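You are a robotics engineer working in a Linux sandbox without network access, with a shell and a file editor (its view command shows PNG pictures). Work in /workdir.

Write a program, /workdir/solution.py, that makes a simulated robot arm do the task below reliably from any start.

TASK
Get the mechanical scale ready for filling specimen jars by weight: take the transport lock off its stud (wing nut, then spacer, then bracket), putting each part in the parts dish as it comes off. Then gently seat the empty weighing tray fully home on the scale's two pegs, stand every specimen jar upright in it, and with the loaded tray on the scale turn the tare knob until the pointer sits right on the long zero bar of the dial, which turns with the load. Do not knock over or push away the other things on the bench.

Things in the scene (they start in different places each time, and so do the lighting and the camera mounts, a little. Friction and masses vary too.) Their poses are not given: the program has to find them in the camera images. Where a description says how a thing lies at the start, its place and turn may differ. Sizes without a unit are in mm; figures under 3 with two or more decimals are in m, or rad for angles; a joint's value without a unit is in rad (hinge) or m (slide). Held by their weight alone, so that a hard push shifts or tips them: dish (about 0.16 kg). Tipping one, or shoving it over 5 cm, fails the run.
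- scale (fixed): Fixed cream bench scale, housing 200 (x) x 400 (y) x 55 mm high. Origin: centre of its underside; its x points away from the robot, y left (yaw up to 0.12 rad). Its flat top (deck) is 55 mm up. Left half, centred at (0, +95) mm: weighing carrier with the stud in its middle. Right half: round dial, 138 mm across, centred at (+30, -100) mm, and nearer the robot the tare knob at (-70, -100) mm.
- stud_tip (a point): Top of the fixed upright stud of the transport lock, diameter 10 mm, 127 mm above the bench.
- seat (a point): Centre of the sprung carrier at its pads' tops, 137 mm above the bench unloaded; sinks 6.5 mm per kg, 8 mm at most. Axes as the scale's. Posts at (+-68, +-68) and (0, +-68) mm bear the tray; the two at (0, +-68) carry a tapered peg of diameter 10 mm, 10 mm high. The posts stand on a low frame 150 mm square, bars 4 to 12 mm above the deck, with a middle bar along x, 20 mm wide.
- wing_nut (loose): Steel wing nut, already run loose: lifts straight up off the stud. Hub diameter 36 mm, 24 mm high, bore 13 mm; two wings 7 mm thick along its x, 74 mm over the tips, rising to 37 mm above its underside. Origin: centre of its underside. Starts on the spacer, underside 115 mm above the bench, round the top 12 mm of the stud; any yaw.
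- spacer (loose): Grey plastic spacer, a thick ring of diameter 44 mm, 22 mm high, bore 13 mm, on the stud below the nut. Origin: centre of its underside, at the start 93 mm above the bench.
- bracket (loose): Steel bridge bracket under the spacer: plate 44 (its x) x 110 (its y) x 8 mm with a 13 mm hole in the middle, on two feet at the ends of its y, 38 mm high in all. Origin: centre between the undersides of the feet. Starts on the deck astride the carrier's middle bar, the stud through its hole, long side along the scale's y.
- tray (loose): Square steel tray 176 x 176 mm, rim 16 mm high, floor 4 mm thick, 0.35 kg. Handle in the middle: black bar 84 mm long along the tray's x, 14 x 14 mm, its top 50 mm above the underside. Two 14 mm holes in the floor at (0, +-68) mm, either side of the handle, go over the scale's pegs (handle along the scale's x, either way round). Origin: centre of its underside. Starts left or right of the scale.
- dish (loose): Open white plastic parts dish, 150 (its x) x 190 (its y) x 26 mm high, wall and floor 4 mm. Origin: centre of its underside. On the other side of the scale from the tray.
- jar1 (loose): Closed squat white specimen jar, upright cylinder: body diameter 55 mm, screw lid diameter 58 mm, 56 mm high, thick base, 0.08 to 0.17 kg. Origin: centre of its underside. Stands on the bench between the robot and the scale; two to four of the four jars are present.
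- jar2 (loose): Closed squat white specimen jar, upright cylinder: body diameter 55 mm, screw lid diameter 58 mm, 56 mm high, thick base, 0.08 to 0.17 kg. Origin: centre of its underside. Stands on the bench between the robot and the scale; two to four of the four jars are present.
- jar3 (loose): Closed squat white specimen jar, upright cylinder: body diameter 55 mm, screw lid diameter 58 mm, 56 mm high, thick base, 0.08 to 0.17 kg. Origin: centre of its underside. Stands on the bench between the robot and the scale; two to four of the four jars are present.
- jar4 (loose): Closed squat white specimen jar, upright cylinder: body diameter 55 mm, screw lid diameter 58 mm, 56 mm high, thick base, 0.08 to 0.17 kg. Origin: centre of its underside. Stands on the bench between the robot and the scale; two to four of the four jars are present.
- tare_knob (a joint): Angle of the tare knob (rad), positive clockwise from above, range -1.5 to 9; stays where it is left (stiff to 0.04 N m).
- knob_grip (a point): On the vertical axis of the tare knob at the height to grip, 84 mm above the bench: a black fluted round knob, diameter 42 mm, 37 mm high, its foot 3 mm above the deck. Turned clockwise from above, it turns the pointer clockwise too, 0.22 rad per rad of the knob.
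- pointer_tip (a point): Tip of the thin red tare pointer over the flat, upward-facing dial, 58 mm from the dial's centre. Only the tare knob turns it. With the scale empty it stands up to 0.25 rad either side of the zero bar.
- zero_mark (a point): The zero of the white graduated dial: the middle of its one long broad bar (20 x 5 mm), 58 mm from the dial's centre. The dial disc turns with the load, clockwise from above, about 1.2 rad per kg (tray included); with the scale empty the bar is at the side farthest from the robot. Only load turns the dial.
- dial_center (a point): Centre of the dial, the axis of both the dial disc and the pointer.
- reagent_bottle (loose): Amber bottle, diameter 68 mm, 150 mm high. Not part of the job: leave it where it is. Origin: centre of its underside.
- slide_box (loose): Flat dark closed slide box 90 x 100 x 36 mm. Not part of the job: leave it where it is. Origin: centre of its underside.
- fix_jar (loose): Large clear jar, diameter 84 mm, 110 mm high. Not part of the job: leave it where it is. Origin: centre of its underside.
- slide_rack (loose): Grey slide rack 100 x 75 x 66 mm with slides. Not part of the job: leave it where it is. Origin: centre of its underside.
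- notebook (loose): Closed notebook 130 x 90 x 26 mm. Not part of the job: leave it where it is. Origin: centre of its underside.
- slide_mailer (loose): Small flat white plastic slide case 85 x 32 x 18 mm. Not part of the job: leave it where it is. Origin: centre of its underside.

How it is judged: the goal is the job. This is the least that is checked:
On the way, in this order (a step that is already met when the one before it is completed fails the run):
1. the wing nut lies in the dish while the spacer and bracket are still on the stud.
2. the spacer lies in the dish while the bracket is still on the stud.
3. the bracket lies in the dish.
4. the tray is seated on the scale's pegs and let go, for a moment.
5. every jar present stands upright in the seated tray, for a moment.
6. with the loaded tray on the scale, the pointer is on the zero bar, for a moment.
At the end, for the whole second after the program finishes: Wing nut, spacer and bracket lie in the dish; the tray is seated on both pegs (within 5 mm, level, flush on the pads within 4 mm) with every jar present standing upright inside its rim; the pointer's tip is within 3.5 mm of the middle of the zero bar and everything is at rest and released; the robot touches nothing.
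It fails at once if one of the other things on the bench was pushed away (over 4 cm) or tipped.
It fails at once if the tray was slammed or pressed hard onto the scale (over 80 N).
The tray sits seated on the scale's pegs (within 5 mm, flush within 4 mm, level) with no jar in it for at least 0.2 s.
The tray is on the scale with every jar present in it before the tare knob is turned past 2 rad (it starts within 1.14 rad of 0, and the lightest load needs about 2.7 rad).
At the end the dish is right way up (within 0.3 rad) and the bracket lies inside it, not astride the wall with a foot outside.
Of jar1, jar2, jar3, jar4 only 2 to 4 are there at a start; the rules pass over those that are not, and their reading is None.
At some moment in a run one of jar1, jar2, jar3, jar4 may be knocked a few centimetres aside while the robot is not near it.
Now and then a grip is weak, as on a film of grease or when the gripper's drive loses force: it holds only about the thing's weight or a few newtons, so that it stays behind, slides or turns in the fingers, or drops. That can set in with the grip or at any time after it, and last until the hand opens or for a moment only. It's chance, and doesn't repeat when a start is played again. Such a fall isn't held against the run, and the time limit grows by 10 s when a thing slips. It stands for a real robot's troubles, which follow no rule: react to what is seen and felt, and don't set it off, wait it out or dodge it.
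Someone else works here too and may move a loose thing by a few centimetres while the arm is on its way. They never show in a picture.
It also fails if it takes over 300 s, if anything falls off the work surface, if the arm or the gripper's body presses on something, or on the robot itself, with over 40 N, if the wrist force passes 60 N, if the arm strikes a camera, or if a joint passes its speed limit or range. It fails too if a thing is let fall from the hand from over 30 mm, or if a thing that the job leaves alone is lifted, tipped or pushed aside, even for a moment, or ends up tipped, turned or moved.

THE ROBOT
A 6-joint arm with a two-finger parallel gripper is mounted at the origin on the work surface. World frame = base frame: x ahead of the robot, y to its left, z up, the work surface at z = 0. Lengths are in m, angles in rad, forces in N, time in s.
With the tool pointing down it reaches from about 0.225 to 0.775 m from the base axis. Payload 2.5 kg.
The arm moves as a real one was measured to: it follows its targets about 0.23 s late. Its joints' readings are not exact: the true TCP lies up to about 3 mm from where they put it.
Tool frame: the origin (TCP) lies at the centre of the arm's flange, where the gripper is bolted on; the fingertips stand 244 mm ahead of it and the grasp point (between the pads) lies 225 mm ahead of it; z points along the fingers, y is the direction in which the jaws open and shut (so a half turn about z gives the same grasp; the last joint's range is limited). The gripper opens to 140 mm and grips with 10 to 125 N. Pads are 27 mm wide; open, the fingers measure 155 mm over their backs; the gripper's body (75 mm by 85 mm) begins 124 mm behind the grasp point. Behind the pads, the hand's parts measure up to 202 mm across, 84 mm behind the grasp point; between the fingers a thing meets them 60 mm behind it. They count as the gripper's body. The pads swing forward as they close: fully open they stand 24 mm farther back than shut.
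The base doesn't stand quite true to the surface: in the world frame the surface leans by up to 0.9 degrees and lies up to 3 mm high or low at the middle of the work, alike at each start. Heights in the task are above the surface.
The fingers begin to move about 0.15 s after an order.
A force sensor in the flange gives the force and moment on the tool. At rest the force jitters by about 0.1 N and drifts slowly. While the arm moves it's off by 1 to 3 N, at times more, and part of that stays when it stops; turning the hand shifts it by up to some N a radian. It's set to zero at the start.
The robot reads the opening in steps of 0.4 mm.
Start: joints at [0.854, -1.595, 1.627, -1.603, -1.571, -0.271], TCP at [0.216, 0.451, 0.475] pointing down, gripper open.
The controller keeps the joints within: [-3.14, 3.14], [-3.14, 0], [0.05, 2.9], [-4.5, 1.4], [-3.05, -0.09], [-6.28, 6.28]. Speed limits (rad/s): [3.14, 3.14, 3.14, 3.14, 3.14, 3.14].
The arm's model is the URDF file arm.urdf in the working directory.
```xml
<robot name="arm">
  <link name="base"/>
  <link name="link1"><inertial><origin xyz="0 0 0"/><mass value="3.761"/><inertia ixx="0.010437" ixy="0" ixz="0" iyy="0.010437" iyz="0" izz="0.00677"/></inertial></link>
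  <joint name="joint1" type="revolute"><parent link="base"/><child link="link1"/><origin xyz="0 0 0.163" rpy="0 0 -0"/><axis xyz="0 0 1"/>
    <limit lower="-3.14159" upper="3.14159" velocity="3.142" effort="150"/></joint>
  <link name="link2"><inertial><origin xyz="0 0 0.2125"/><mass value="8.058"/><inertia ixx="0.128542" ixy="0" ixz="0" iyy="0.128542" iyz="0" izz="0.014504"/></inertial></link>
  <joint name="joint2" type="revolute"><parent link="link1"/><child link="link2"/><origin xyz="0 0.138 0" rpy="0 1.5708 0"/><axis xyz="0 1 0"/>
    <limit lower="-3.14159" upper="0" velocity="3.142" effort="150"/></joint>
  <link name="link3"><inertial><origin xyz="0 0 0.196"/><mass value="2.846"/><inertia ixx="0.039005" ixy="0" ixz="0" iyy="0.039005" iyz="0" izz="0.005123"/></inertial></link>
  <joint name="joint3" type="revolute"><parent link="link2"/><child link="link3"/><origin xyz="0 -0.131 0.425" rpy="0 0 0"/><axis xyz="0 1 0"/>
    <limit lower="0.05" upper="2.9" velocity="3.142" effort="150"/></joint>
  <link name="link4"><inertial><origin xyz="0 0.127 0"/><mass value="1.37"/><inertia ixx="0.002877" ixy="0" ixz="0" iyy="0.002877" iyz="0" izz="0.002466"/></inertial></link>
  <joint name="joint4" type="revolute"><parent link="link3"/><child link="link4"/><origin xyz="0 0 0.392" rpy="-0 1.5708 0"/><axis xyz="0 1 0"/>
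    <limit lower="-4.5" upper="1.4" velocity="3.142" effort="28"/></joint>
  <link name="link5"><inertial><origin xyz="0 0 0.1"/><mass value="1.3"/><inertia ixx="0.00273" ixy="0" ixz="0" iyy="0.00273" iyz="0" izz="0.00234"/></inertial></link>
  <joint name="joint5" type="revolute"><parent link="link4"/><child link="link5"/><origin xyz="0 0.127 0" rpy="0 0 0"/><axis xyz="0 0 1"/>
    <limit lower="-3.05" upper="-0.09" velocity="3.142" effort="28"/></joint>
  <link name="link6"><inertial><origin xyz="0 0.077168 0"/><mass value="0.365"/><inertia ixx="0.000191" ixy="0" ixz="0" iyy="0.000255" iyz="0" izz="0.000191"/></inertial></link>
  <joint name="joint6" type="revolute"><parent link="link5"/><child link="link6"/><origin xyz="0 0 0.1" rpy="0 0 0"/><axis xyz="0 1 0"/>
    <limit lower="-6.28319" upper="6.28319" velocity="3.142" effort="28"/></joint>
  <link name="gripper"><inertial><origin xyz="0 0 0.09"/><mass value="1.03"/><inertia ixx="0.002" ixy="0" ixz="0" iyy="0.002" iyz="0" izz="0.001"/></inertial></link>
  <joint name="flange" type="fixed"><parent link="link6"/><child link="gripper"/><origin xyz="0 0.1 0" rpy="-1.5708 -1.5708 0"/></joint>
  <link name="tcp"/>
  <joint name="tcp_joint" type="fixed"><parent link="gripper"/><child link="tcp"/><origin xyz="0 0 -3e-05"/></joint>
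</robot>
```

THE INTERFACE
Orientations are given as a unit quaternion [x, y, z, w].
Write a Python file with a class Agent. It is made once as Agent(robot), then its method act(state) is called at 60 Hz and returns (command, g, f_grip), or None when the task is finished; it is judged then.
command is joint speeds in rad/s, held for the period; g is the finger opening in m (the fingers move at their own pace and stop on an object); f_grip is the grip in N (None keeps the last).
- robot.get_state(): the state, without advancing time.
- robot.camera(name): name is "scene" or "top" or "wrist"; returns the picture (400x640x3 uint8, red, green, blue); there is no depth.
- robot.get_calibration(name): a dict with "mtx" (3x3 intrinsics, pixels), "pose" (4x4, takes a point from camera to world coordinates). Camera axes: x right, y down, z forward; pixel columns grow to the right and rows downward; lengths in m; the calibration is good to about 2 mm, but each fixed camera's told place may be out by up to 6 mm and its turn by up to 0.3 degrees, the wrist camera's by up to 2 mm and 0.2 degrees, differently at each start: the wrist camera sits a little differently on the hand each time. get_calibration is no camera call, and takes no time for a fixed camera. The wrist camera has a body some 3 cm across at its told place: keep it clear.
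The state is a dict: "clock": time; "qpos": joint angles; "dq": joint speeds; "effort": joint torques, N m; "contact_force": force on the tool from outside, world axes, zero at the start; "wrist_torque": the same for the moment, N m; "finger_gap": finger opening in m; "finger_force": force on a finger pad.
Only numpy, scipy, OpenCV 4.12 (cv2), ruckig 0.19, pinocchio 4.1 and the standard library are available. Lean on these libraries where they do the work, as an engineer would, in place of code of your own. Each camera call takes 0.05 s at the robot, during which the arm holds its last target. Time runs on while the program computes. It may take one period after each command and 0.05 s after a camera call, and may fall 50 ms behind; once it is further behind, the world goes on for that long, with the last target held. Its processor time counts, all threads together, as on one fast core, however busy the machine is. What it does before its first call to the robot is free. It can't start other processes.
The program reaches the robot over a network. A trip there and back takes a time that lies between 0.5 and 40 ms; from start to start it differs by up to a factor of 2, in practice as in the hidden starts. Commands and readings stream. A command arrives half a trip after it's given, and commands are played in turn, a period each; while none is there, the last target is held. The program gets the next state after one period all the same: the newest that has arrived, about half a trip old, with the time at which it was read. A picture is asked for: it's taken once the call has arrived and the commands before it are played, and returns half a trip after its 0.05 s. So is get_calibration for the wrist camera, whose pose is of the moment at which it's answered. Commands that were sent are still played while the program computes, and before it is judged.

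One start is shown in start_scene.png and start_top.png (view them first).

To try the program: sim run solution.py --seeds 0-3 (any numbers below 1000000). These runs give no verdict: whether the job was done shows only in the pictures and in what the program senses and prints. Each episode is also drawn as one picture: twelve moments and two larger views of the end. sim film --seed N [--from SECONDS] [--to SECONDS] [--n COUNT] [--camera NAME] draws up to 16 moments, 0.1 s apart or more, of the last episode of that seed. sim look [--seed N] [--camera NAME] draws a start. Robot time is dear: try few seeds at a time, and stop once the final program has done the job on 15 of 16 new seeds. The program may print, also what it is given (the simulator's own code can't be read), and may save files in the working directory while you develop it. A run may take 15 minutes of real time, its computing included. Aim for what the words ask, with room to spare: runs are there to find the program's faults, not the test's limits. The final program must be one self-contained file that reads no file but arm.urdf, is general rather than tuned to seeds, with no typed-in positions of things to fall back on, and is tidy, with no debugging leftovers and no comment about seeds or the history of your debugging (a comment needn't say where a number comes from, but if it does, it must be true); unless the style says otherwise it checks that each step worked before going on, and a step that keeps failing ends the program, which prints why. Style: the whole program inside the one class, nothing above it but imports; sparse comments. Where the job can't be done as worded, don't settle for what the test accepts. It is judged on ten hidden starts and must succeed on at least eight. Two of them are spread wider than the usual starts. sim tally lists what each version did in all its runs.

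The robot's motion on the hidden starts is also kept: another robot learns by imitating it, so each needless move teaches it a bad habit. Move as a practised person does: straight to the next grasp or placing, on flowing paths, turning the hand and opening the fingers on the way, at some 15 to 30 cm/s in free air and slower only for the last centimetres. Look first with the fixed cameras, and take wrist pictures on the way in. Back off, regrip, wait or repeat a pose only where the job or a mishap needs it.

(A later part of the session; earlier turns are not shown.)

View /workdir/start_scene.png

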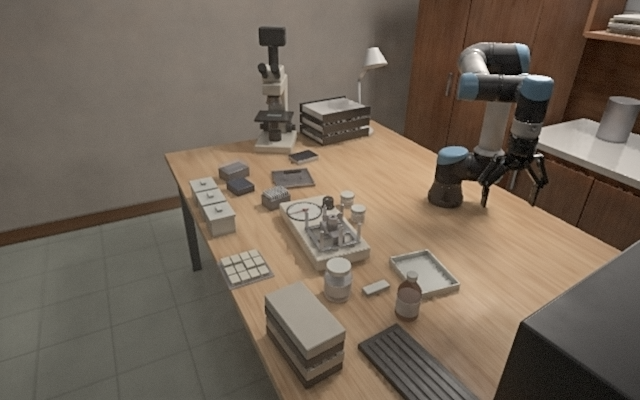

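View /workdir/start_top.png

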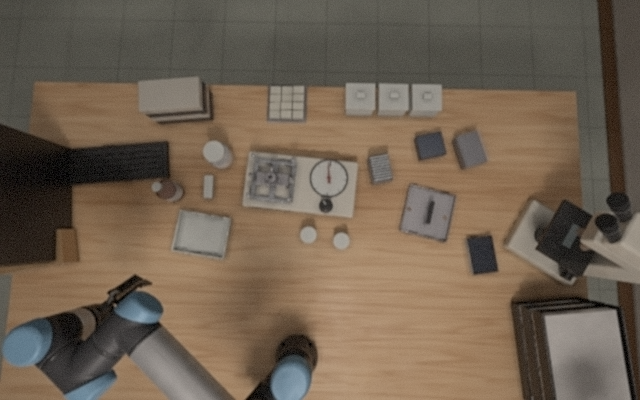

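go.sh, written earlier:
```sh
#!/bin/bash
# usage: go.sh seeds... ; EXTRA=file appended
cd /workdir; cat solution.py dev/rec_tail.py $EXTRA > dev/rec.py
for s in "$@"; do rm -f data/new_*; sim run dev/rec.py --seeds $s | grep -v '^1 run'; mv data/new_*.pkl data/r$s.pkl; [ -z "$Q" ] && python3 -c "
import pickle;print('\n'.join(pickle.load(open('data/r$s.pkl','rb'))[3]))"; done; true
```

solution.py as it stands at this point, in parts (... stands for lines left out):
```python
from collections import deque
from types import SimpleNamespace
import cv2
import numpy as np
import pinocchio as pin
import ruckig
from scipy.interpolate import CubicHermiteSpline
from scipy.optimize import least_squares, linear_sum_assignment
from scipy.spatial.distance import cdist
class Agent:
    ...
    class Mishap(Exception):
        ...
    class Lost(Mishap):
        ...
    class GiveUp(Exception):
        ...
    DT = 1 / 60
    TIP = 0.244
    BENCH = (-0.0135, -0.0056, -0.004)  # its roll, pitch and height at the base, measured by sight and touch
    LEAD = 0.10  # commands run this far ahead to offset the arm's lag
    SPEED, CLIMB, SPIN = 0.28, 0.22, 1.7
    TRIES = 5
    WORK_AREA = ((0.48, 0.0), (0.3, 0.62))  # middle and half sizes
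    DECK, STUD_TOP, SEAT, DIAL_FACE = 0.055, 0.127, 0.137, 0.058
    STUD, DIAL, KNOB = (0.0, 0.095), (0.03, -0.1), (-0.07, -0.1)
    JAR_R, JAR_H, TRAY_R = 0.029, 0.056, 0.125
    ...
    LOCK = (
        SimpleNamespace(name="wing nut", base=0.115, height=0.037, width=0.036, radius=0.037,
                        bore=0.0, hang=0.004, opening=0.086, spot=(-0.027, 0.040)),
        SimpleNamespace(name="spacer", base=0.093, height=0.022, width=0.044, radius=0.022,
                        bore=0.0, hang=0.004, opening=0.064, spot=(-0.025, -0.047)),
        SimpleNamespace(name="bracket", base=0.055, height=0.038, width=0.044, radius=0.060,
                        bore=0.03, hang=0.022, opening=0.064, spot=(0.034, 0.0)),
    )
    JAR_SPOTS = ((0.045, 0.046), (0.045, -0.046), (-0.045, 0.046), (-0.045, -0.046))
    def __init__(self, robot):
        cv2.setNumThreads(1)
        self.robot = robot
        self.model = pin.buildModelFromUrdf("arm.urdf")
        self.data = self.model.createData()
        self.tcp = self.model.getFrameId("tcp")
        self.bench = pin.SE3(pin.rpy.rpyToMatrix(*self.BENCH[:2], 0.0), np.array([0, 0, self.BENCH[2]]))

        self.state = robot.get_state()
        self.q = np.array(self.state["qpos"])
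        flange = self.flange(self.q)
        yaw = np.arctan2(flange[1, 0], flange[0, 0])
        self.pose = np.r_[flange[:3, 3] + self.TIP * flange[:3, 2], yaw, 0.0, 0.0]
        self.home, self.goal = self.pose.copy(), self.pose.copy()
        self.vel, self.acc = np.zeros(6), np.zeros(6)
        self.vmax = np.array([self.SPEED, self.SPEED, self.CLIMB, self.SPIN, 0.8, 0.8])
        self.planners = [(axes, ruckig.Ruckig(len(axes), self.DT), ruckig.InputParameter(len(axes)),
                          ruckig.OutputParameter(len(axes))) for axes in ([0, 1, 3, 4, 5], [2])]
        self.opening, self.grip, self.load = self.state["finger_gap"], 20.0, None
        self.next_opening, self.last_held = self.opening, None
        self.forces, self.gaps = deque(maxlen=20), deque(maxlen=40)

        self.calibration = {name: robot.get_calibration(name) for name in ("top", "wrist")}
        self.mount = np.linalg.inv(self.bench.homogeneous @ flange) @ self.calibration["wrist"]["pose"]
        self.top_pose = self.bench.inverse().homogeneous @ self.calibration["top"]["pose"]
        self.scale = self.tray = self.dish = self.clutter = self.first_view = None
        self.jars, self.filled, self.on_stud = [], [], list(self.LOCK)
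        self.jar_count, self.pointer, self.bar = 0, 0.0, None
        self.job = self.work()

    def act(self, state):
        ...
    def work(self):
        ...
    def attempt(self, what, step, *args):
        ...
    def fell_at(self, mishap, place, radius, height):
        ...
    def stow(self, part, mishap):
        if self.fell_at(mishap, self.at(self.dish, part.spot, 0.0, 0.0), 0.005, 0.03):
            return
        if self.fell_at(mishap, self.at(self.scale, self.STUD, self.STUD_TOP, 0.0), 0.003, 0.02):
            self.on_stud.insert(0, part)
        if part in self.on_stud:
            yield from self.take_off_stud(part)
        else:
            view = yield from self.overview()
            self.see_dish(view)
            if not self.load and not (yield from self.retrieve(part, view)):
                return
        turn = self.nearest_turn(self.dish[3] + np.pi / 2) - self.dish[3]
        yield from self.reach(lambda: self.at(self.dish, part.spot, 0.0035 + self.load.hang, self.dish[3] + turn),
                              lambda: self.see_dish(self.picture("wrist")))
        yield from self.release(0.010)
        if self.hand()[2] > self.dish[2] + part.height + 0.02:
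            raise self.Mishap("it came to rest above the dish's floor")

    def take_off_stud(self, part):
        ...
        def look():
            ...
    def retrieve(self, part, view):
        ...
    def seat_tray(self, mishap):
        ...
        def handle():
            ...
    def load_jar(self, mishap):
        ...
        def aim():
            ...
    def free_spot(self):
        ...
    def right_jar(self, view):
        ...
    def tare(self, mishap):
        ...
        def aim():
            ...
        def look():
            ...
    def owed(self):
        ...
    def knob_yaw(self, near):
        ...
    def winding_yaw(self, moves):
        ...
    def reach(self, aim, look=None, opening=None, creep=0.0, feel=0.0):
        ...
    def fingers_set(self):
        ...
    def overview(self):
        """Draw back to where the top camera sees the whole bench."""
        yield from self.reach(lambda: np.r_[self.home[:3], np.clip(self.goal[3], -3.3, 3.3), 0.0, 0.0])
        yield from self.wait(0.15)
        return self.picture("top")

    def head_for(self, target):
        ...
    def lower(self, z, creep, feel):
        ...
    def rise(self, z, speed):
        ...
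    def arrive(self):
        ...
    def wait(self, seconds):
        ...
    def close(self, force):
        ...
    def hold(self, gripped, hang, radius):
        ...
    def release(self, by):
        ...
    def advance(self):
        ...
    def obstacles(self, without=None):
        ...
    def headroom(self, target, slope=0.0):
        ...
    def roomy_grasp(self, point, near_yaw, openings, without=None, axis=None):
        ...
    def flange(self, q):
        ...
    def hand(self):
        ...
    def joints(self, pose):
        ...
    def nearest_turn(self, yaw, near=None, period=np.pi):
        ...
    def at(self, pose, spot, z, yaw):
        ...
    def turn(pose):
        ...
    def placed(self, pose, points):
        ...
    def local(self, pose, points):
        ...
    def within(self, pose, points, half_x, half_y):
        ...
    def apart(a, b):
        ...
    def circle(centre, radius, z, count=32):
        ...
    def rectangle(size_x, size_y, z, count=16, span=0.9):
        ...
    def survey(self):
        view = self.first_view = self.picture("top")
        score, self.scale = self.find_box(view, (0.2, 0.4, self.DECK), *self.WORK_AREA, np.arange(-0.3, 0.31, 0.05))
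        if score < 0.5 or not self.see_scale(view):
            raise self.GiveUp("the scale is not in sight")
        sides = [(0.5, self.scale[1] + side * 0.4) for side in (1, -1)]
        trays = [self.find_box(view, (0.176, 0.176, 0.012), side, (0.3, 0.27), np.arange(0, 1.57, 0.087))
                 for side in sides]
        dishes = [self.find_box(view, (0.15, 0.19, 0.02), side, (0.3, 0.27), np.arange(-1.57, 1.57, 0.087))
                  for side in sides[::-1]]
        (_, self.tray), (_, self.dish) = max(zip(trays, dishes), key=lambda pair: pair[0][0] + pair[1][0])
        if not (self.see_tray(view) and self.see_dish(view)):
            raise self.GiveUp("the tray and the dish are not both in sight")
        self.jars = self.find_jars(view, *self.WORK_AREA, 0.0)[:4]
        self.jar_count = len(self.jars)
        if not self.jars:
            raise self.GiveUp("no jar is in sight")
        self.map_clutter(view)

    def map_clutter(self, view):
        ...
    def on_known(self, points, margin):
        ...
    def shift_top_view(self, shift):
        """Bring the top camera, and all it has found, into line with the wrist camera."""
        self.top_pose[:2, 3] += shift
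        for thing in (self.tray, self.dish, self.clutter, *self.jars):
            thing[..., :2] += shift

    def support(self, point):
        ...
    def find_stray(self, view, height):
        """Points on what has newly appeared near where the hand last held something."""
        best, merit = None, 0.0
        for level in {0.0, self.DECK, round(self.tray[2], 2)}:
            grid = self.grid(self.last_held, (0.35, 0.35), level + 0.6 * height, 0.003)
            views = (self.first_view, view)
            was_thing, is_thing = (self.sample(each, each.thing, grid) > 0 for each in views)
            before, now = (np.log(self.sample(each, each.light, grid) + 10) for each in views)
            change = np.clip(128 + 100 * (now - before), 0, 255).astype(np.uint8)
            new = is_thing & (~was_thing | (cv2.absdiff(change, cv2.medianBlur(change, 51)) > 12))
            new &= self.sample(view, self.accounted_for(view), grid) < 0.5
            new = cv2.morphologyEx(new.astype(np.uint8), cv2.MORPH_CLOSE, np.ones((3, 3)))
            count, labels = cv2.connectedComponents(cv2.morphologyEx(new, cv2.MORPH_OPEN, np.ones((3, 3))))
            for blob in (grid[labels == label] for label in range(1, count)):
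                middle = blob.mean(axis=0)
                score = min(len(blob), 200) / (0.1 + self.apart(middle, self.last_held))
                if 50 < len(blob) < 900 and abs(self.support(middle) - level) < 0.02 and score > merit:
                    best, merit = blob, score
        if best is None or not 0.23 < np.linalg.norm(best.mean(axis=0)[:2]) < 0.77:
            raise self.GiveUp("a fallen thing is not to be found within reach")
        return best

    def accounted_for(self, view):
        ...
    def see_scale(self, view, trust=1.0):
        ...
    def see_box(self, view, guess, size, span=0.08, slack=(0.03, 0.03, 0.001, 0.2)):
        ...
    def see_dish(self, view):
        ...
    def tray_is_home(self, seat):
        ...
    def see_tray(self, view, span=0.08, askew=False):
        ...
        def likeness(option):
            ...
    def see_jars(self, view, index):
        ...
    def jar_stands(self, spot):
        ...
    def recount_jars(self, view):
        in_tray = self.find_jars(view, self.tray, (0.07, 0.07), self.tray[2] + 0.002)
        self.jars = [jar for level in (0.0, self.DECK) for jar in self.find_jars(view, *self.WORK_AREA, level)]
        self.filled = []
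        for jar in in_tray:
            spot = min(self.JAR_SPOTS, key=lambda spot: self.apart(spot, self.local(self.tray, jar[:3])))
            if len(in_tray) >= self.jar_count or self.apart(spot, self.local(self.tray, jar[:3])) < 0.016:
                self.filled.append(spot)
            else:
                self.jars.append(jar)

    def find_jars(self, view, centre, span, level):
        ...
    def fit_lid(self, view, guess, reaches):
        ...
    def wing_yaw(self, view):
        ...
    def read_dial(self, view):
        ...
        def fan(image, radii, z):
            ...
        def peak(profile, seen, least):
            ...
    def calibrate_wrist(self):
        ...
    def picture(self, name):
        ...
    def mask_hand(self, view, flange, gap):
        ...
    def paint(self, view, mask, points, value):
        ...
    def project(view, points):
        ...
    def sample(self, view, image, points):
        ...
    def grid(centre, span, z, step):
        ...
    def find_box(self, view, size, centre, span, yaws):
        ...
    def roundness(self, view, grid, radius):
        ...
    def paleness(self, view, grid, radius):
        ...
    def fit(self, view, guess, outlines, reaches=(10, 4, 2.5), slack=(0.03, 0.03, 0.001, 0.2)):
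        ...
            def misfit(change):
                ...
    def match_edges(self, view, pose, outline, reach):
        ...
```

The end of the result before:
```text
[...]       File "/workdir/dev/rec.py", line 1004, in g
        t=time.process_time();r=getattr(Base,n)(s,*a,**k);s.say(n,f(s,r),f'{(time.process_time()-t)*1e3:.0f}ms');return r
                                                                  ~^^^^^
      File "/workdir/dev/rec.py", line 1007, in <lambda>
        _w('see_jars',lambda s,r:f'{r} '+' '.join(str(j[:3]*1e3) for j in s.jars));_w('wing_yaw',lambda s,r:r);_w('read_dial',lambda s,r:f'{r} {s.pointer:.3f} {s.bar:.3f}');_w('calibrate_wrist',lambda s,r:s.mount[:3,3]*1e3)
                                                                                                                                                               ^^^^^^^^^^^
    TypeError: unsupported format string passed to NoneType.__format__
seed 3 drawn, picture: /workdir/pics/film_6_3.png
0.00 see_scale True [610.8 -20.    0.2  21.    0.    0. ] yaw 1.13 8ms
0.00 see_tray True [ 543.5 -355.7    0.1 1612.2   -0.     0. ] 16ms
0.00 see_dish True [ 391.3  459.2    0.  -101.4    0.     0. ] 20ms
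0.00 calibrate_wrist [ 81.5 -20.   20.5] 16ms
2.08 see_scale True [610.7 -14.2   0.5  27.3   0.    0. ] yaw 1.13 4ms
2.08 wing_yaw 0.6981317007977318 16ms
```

```bash
cd /workdir; sed -i 's/{s.bar:.3f}/{s.bar or 0:.3f}/' dev/rec_tail.py
cat > dev/ed.py <<'E'
s=open('/workdir/solution.py').read()
def rep(a,b):
    global s
    assert s.count(a)>=1,a
    s=s.replace(a,b)
def cut(a,b,new):
    global s
    i=s.index(a);j=s.index(b,i);s=s[:i]+new+s[j:]
def save(): open('/workdir/solution.py','w').write(s)
E
cd dev; python3 - <<'E'
from ed import *
cut("            views = (self.first_view, view)","            change =",'''            origin = grid.copy()
            for pose, first, *half in ((self.dish, self.first_dish, 0.08, 0.1), (self.tray, self.first_tray, 0.094, 0.094)):
                carried = self.within(pose, grid, *half)
                origin[carried] = self.placed(first, self.local(pose, grid[carried]))
            views = ((self.first_view, origin), (view, grid))
            was_thing, is_thing = (self.sample(each, each.thing, points) > 0 for each, points in views)
            before, now = (np.log(self.sample(each, each.light, points) + 10) for each, points in views)
''')
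rep("self.clutter = self.first_view = None","self.clutter = None\n        self.first_view = self.first_dish = self.first_tray = None")
rep("        self.map_clutter(view)\n","        self.first_dish, self.first_tray = self.dish.copy(), self.tray.copy()\n        self.map_clutter(view)\n")
rep("(self.tray, self.dish, self.clutter,","(self.tray, self.dish, self.first_tray, self.first_dish, self.clutter,")
rep('''            self.see_dish(view)
            if not self.load''','''            self.see_tray(view)
            if not self.load''')
rep('''        return self.picture("top")
''','''        view = self.picture("top")
        self.see_dish(view)
        self.jars = self.find_jars(view, *self.WORK_AREA, 0.0)
        return view
''')
rep("self.jars = [jar for level in (0.0, self.DECK) for jar in self.find_jars(view, *self.WORK_AREA, level)]","self.jars += self.find_jars(view, self.scale, (0.12, 0.21), self.DECK)")
save()
E
./go.sh 3 5
```

```text
seed 3: ran (68.87 s, 0.35 s of it while the program computed)
  peaks (forces smoothed over 0.04 s; joint_speed as a share of its limit): {'wrist_N': 14.92, 'joint_speed': 0.54}; upsets: ['dish was moved 25 mm at 0.8 s', 'jar4 knocked at 39.6 s']
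  printed:
    Mishap while loading a jar: it slipped out of the fingers
    Done: lock in the dish, tray seated and loaded, pointer on zero.
seed 3 drawn, picture: /workdir/pics/film_7_3.png
0.00 see_scale True [610.8 -20.    0.2  21.    0.    0. ] yaw 1.13 8ms
0.00 see_tray True [ 543.5 -355.7    0.1 1612.2   -0.     0. ] 20ms
0.00 see_dish True [ 391.3  459.2    0.  -101.4    0.     0. ] 20ms
0.00 calibrate_wrist [ 81.5 -20.   20.4] 16ms
2.08 see_scale True [610.8 -14.3   0.5  26.9   0.    0. ] yaw 1.13 8ms
2.08 wing_yaw 0.6981317007977318 15ms
2.08 read_dial False 0.000 0.000 0ms
2.71 see_scale True [610.6 -15.2  -0.2  27.7   0.    0. ] yaw 0.73 4ms
2.71 wing_yaw 0.6981317007977318 12ms
2.71 read_dial False 0.000 0.000 4ms
3.48   lower None at [607.9  79.7 123.5] yaw 0.70 gap 86.2 ff 0.0 dF [-0.6 -0.1 -0.5] max [1.3 1.5 1.7]
3.92   close 0.033915 at [608.1  79.7 119.1] yaw 0.70 gap 33.9 ff 20.7 dF [-0.3  0.6  2.3] max [1.9 1.4 5.7]
4.14   rise None at [607.7  79.8 121.5] yaw 0.70 gap 33.9 ff 20.5 dF [ 0.3 -0.3 -1.5] max [0.5 0.3 2.7]
5.92 see_dish True [377.2 482.9   1.6 -92.6   0.    0. ] 20ms
6.42 see_dish True [376.3 485.4   0.1 -88.3   0.    0. ] 20ms
7.87   lower None at [352.9 527.6   8.7] yaw 1.48 gap 33.9 ff 21.0 dF [ 0.2 -1.3  0.4] max [1.3 1.6 2.1]
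10.08 see_scale False [610.6 -15.2  -0.2  27.7   0.    0. ] yaw 1.57 0ms
10.52 see_scale False [610.6 -15.2  -0.2  27.7   0.    0. ] yaw 1.59 4ms
11.35   lower None at [608.   79.7  99.1] yaw 1.60 gap 63.8 ff 0.0 dF [0.7 0.6 0.3] max [2.1 1.7 2.3]
11.67   close 0.041895 at [608.1  79.7  97.1] yaw 1.60 gap 41.9 ff 20.5 dF [-0.1  0.1  2.8] max [ 2.8  0.4 17.9]
12.07   rise None at [608.   79.7 116.6] yaw 1.60 gap 41.9 ff 20.2 dF [ 0.3 -0.8 -1.1] max [1.6 0.8 2.9]
13.62 see_dish True [377.  481.8   0.8 -95.1   0.    0. ] 24ms
14.03 see_dish True [377.  483.5   1.  -93.6   0.    0. ] 21ms
15.38   lower None at [347.7 439.    9.7] yaw 1.48 gap 41.9 ff 20.2 dF [ 1.3 -0.1 -0.2] max [1.4 1.2 1.8]
17.33 see_scale False [610.6 -15.2  -0.2  27.7   0.    0. ] yaw 1.57 4ms
17.76 see_scale False [610.6 -15.2  -0.2  27.7   0.    0. ] yaw 1.60 4ms
18.74   lower None at [608.   79.7  80.8] yaw 1.60 gap 63.8 ff 0.0 dF [ 0.6  0.2 -0.7] max [1.7 2.1 1.8]
19.06   close 0.043092 at [608.2  79.7  77.3] yaw 1.60 gap 43.1 ff 20.5 dF [-0.8 -0.6  3.7] max [ 2.9  0.6 14.5]
19.52   rise None at [608.1  79.7 104.1] yaw 1.60 gap 43.1 ff 20.1 dF [ 0.7 -1.  -2.9] max [1.2 1.3 4.4]
21.31 see_dish True [377.1 482.1   1.4 -92.7   0.    0. ] 20ms
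21.74 see_dish True [376.9 483.5   0.6 -95.4   0.    0. ] 20ms
23.11   lower None at [410.7 480.2  27.1] yaw 1.48 gap 43.1 ff 20.1 dF [ 0.5 -0.2 -1.4] max [1.4 1.4 2.9]
26.43 see_tray False [ 543.3 -350.9    0.1 1612.2   -0.     0. ] 16ms
26.86 see_tray True [ 545.  -351.4   -0.3 1628.     0.     0. ] 22ms
27.82   lower None at [ 545.1 -351.5   24.3] yaw 1.63 gap 49.9 ff 0.0 dF [-0.6  0.1 -0.6] max [1.4 1.5 3. ]
28.20   close 0.01197 at [ 545.2 -351.6   22. ] yaw 1.63 gap 12.0 ff 51.4 dF [0.3 0.8 3.8] max [ 2.   4.3 10.8]
31.77   lower None at [607.9  79.7 157.3] yaw 3.17 gap 12.0 ff 51.3 dF [-0.2  0.3  5. ] max [1.4 2.1 5. ]
31.95 tray_is_home True [608.4  80.1 132.3  29.1   0.9   1.6] 14ms
32.80 see_jars True [ 429.5 -129.1    0. ] [441.4 131.4  -0.1] [ 406.9 -219.5    0. ] [374.2 201.8  -0.1] 8ms
33.33 see_jars True [ 429.5 -129.1    0. ] [441.3 132.3   0. ] [ 406.9 -219.5    0. ] [374.  202.8  -0.2] 8ms
34.53   lower None at [441.3 132.3  31.7] yaw 3.17 gap 82.2 ff 0.0 dF [ 1.   1.  -0.4] max [2.  2.6 2.1]
34.87   close 0.057057 at [441.5 132.3  28.4] yaw 3.17 gap 57.1 ff 19.7 dF [-1.9  0.3  6.7] max [ 4.   1.5 11.4]
38.03   lower None at [652.  127.3 166.6] yaw 3.95 gap 56.7 ff 20.3 dF [ 0.3 -0.6  1. ] max [2.1 1.4 1.9]
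38.22 jar_stands True [652.1 127.  137.3   0.    0.    0. ] 14ms
39.49 see_jars True [ 429.5 -129.1    0. ] [ 406.9 -219.5    0. ] [374.9 203.   -0.1] 8ms
40.29 see_jars True [ 429.5 -129.1    0. ] [ 406.9 -219.5    0. ] [374.3 204.4  -0.3] 8ms
41.14   lower None at [374.3 204.3  31.1] yaw 3.96 gap 82.2 ff 0.0 dF [ 0.6 -0.  -0. ] max [2.1 1.2 1.4]
41.48   close 0.057057 at [374.6 204.4  28.1] yaw 3.96 gap 57.1 ff 19.7 dF [-1.2 -0.5  5.7] max [ 3.2  0.8 10. ]
42.51 see_jars True [ 429.5 -129.1    0. ] [ 406.9 -219.5    0. ] [374.7 203.7  -0.3] 8ms
42.64 see_jars True [ 429.5 -129.1    0. ] [ 406.9 -219.5    0. ] [374.7 203.8  -0.3] 10ms
43.48   lower None at [374.7 203.8  31.5] yaw 3.96 gap 82.2 ff 0.0 dF [ 0.  -0.7 -0.6] max [1.6 1.5 2.7]
43.81   close 0.057057 at [374.9 203.9  28. ] yaw 3.96 gap 57.1 ff 19.6 dF [-2.1 -0.1  6.4] max [ 3.5  0.7 11. ]
47.16   lower None at [654.6  35.3 165.6] yaw 4.48 gap 56.7 ff 20.2 dF [ 0.7  0.1 -1.2] max [1.3 1.8 2.1]
47.34 jar_stands True [654.6  35.5 136.6   0.    0.    0. ] 12ms
48.55 see_jars True [ 432.4 -130.9   -0.1] [ 410.5 -221.6   -0.1] 8ms
49.37 see_jars True [ 430.7 -130.5   -0.3] [ 408.7 -221.4   -0.2] 12ms
50.22   lower None at [ 430.7 -130.5   31.1] yaw 4.39 gap 82.2 ff 0.0 dF [ 0.4  0.8 -0.8] max [1.3 2.1 2.3]
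50.55   close 0.057057 at [ 430.8 -130.6   28.1] yaw 4.39 gap 57.1 ff 19.8 dF [-1.4  1.   6.3] max [ 1.8  1.1 11.3]
53.75   lower None at [562.1 124.8 165.1] yaw 4.48 gap 56.7 ff 20.4 dF [-0.1 -0.3  1.5] max [1.5 2.9 2.4]
53.93 jar_stands True [562.3 124.5 135.6   0.    0.    0. ] 14ms
55.52 see_jars True [ 408.9 -223.6    0. ] 4ms
56.19 see_jars True [ 408.  -222.1   -0.3] 8ms
57.09   lower None at [ 408.  -222.2   30.5] yaw 4.48 gap 82.2 ff 0.0 dF [-0.4  0.4  0.4] max [1.9 2.2 1.9]
57.42   close 0.057057 at [ 408.  -222.2   28. ] yaw 4.48 gap 57.1 ff 19.8 dF [-1.2  1.5  5.1] max [1.5 2.2 9.9]
60.42   lower None at [564.6  32.8 164.1] yaw 4.47 gap 56.7 ff 20.4 dF [-0.9 -0.4  1.6] max [1.3 1.2 3.5]
60.61 jar_stands True [564.5  33.2 135.    0.    0.    0. ] 11ms
61.39 see_scale True [610.8 -15.   -0.3  27.3   0.    0. ] yaw 4.47 4ms
61.39 read_dial True -0.168 -1.067 8ms
62.14 see_scale True [610.  -15.1  -0.4  28.2   0.    0. ] yaw 4.46 4ms
62.14 read_dial True -0.147 -1.058 4ms
62.96   lower None at [ 542.9 -117.1   75.6] yaw 4.47 gap 61.8 ff 0.0 dF [ 0.1  1.5 -1. ] max [1.5 2.  2.2]
63.27   close 0.041097 at [ 542.5 -117.    72. ] yaw 4.47 gap 41.1 ff 17.3 dF [-7.   2.   9.8] max [14.   4.  20.9]
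65.49 read_dial True -0.859 -1.065 8ms
66.40   arrive None at [ 542.3 -117.4   72. ] yaw 0.38 gap 41.1 ff 17.4 dF [-0.8  0.3  2.1] max [2.  1.2 2.7]
66.40 read_dial True -1.069 -1.065 8ms
66.63 read_dial True -1.069 -1.065 4ms
67.47   arrive None at [ 543.  -117.2  131.6] yaw 0.38 gap 61.0 ff 0.0 dF [  9.7  -1.4 -12.1] max [11.   1.6 12.9]
seed 5: ran (60.25 s, 0.34 s of it while the program computed)
  peaks (forces smoothed over 0.04 s; joint_speed as a share of its limit): {'wrist_N': 10.31, 'joint_speed': 0.54}
  printed:
    Mishap while seating the tray: it is not fully home on the pegs
    Done: lock in the dish, tray seated and loaded, pointer on zero.
seed 5 drawn, picture: /workdir/pics/film_8_5.png
0.00 see_scale True [637.6  18.1  -0.  -53.3   0.    0. ] yaw 1.13 12ms
0.00 see_tray True [487.2 383.5  -0.1 465.6   0.    0. ] 20ms
0.00 see_dish True [ 433.1 -474.     0.1  186.     0.     0. ] 20ms
0.00 calibrate_wrist [ 79.9 -20.6  19.3] 16ms
2.09 see_scale False [637.6  18.1  -0.  -53.3   0.    0. ] yaw 1.13 4ms
2.09 wing_yaw 1.117010721276371 12ms
2.09 read_dial False 0.000 0.000 0ms
2.52 see_scale True [639.4  19.1  -0.2 -45.6   0.    0. ] yaw 1.12 8ms
2.52 wing_yaw 1.1868238913561442 8ms
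2.52 read_dial False 0.000 0.000 7ms
3.42   lower None at [643.7 114.  124.5] yaw 1.19 gap 86.2 ff 0.0 dF [-1.9  0.6 -1.6] max [2.1 1.2 1.7]
3.88   close 0.033516 at [643.8 114.  119. ] yaw 1.19 gap 33.5 ff 20.7 dF [-0.4 -0.3  0.3] max [1.2 0.6 2.7]
4.09   rise None at [643.5 114.  121.4] yaw 1.19 gap 33.5 ff 20.4 dF [ 0.8  0.4 -1.3] max [0.8 0.5 2.6]
6.28 see_dish True [ 437.9 -475.9    0.   197.8    0.     0. ] 18ms
6.71 see_dish True [ 437.2 -476.4   -0.1  196.8    0.     0. ] 20ms
8.06   lower None at [ 402.8 -442.3    8.4] yaw 1.77 gap 33.5 ff 20.4 dF [-0.5  0.5 -0.1] max [2.3 1.1 2.2]
10.61 see_scale True [639.   18.9  -0.3 -45.4   0.    0. ] yaw 1.58 4ms
11.07 see_scale True [639.1  18.7  -0.6 -45.    0.    0. ] yaw 1.54 3ms
11.88   lower None at [643.5 113.6  99.1] yaw 1.53 gap 63.8 ff 0.0 dF [ 0.1 -0.7  0.2] max [1.3 1.5 1.4]
12.20   close 0.041895 at [643.5 113.6  96.8] yaw 1.53 gap 41.9 ff 20.5 dF [0.2 0.1 3.2] max [ 2.   0.5 18.1]
12.60   rise None at [643.5 113.6 116.2] yaw 1.53 gap 41.9 ff 20.3 dF [-0.1 -0.4 -0.8] max [0.6 0.8 2.8]
15.00 see_dish True [ 437.6 -476.6    0.2  197.4    0.     0. ] 19ms
15.45 see_dish True [ 436.7 -476.3   -0.2  195.5    0.     0. ] 16ms
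16.83   lower None at [ 421.3 -527.2    8.4] yaw 1.77 gap 41.9 ff 20.3 dF [-0.4 -0.3  1.3] max [1.4 1.8 1.9]
19.65 see_scale True [639.2  19.6  -0.7 -45.4   0.    0. ] yaw 1.57 4ms
20.11 see_scale True [639.2  19.1  -0.8 -45.2   0.    0. ] yaw 1.54 4ms
21.07   lower None at [643.5 114.   80.2] yaw 1.53 gap 63.8 ff 0.0 dF [ 0.6 -0.   0.1] max [1.4 1.7 2. ]
21.39   close 0.043092 at [643.7 114.   76.6] yaw 1.53 gap 43.1 ff 20.4 dF [-0.1  0.5  3.4] max [ 0.8  0.9 13.4]
21.86   rise None at [643.6 114.  103.4] yaw 1.53 gap 43.1 ff 20.0 dF [ 0.4  0.3 -2.3] max [1.1 1.  4.2]
24.24 see_dish True [ 437.8 -476.4   -0.   197.2    0.     0. ] 20ms
24.68 see_dish True [ 437.5 -476.5    0.   194.9    0.     0. ] 16ms
26.06   lower None at [ 470.7 -469.8   26.6] yaw 1.77 gap 43.1 ff 20.0 dF [-0.6 -0.1  0.9] max [1.  2.1 2.7]
29.46 see_tray True [484.9 383.4   0.3 493.6   0.    0. ] 20ms
29.86 see_tray True [485.  384.1   0.3 494.4   0.    0. ] 16ms
30.68   lower None at [485.  384.1  24.7] yaw 0.49 gap 49.9 ff 0.0 dF [1.1 0.3 1.2] max [1.7 1.  2.3]
31.07   close 0.01197 at [485.1 384.2  22.6] yaw 0.49 gap 12.0 ff 51.6 dF [-0.1  0.1  4.1] max [4.3 0.8 9. ]
34.63   lower None at [643.4 114.  156.6] yaw -0.05 gap 12.0 ff 51.3 dF [-0.6  0.2  4.2] max [1.3 3.3 4.2]
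34.82 tray_is_home False [649.5 113.7 132.1 -48.8  -7.7   2. ] 28ms
35.40 see_tray True [649.6 112.  141.5 -45.4  23.3   1.1] 24ms
35.47 see_tray True [649.9 111.9 142.1 -44.8  32.2   5.3] 20ms
36.33   lower None at [650.7 111.7 166.8] yaw -0.04 gap 49.9 ff 0.0 dF [0.6 0.5 0.4] max [1.4 1.  1.5]
36.72   close 0.011571 at [650.6 111.9 164.2] yaw -0.04 gap 11.6 ff 51.1 dF [-0.3  0.7  0.8] max [0.9 8.3 0.8]
38.18   lower None at [645.  113.9 166.8] yaw -0.05 gap 11.6 ff 51.5 dF [9.  1.1 8.3] max [9.  1.4 9.5]
38.37 tray_is_home True [641.1 113.9 136.9 -34.2 -11.2   1.8] 14ms
39.40 see_jars True [434.1   5.5  -0. ] [350.5 240.5  -0. ] 7ms
40.19 see_jars True [433.    5.5  -0.2] [350.5 240.5  -0. ] 7ms
41.02   lower None at [433.    5.4  31.7] yaw 0.29 gap 82.2 ff 0.0 dF [ 1.6 -0.7 -0.7] max [1.9 1.8 2.3]
41.36   close 0.057057 at [433.2   5.3  28.2] yaw 0.29 gap 57.1 ff 19.6 dF [-1.4  0.6  6.7] max [ 3.2  1.3 11.9]
44.67   lower None at [688.1 157.8 166.1] yaw 0.71 gap 56.7 ff 20.4 dF [-0.5  0.2  1.4] max [1.4 1.3 2. ]
44.86 jar_stands True [688.1 157.8 136.7   0.    0.    0. ] 15ms
46.36 see_jars True [349.5 239.   -0.1] 8ms
46.99 see_jars True [349.1 241.   -0.1] 8ms
47.83   lower None at [349.1 241.   31.8] yaw 1.02 gap 82.2 ff 0.0 dF [ 0.1 -0.4 -0.3] max [1.3 1.3 2.3]
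48.17   close 0.057057 at [349.3 241.   28.2] yaw 1.02 gap 57.1 ff 19.5 dF [-1.6 -0.6  7.6] max [ 3.4  1.6 12. ]
51.50   lower None at [684.   66.  165.2] yaw 1.32 gap 56.7 ff 20.5 dF [-0.3 -0.1  0.4] max [1.9 2.2 1.8]
51.68 jar_stands True [683.2  65.5 136.1   0.    0.    0. ] 9ms
52.58 see_scale True [638.9  18.6  -0.7 -44.9   0.    0. ] yaw 1.47 4ms
52.58 read_dial False 0.000 0.000 4ms
53.22 see_scale True [638.7  18.6  -0.7 -47.8   0.    0. ] yaw 1.63 4ms
53.22 read_dial True 0.078 -0.745 4ms
54.53   lower None at [564.  -78.   73.4] yaw 2.09 gap 61.8 ff 0.0 dF [ 0.3 -0.6  0.2] max [1.2 1.3 2.1]
54.85   close 0.040698 at [564.1 -77.9  71.6] yaw 2.09 gap 40.7 ff 17.7 dF [-1.   1.   2.7] max [ 2.   2.3 12.2]
56.83 read_dial True -0.521 -0.748 4ms
57.78   arrive None at [564.  -77.6  71.5] yaw -1.69 gap 40.7 ff 17.8 dF [ 1.8 -2.7 -1.7] max [2.3 3.5 2.6]
57.78 read_dial True -0.753 -0.748 4ms
58.02 read_dial True -0.752 -0.748 4ms
58.86   arrive None at [564.2 -78.  131.3] yaw -1.69 gap 60.6 ff 0.0 dF [ 1.6 -3.5 -5.1] max [2.9 4.2 7.7]
```

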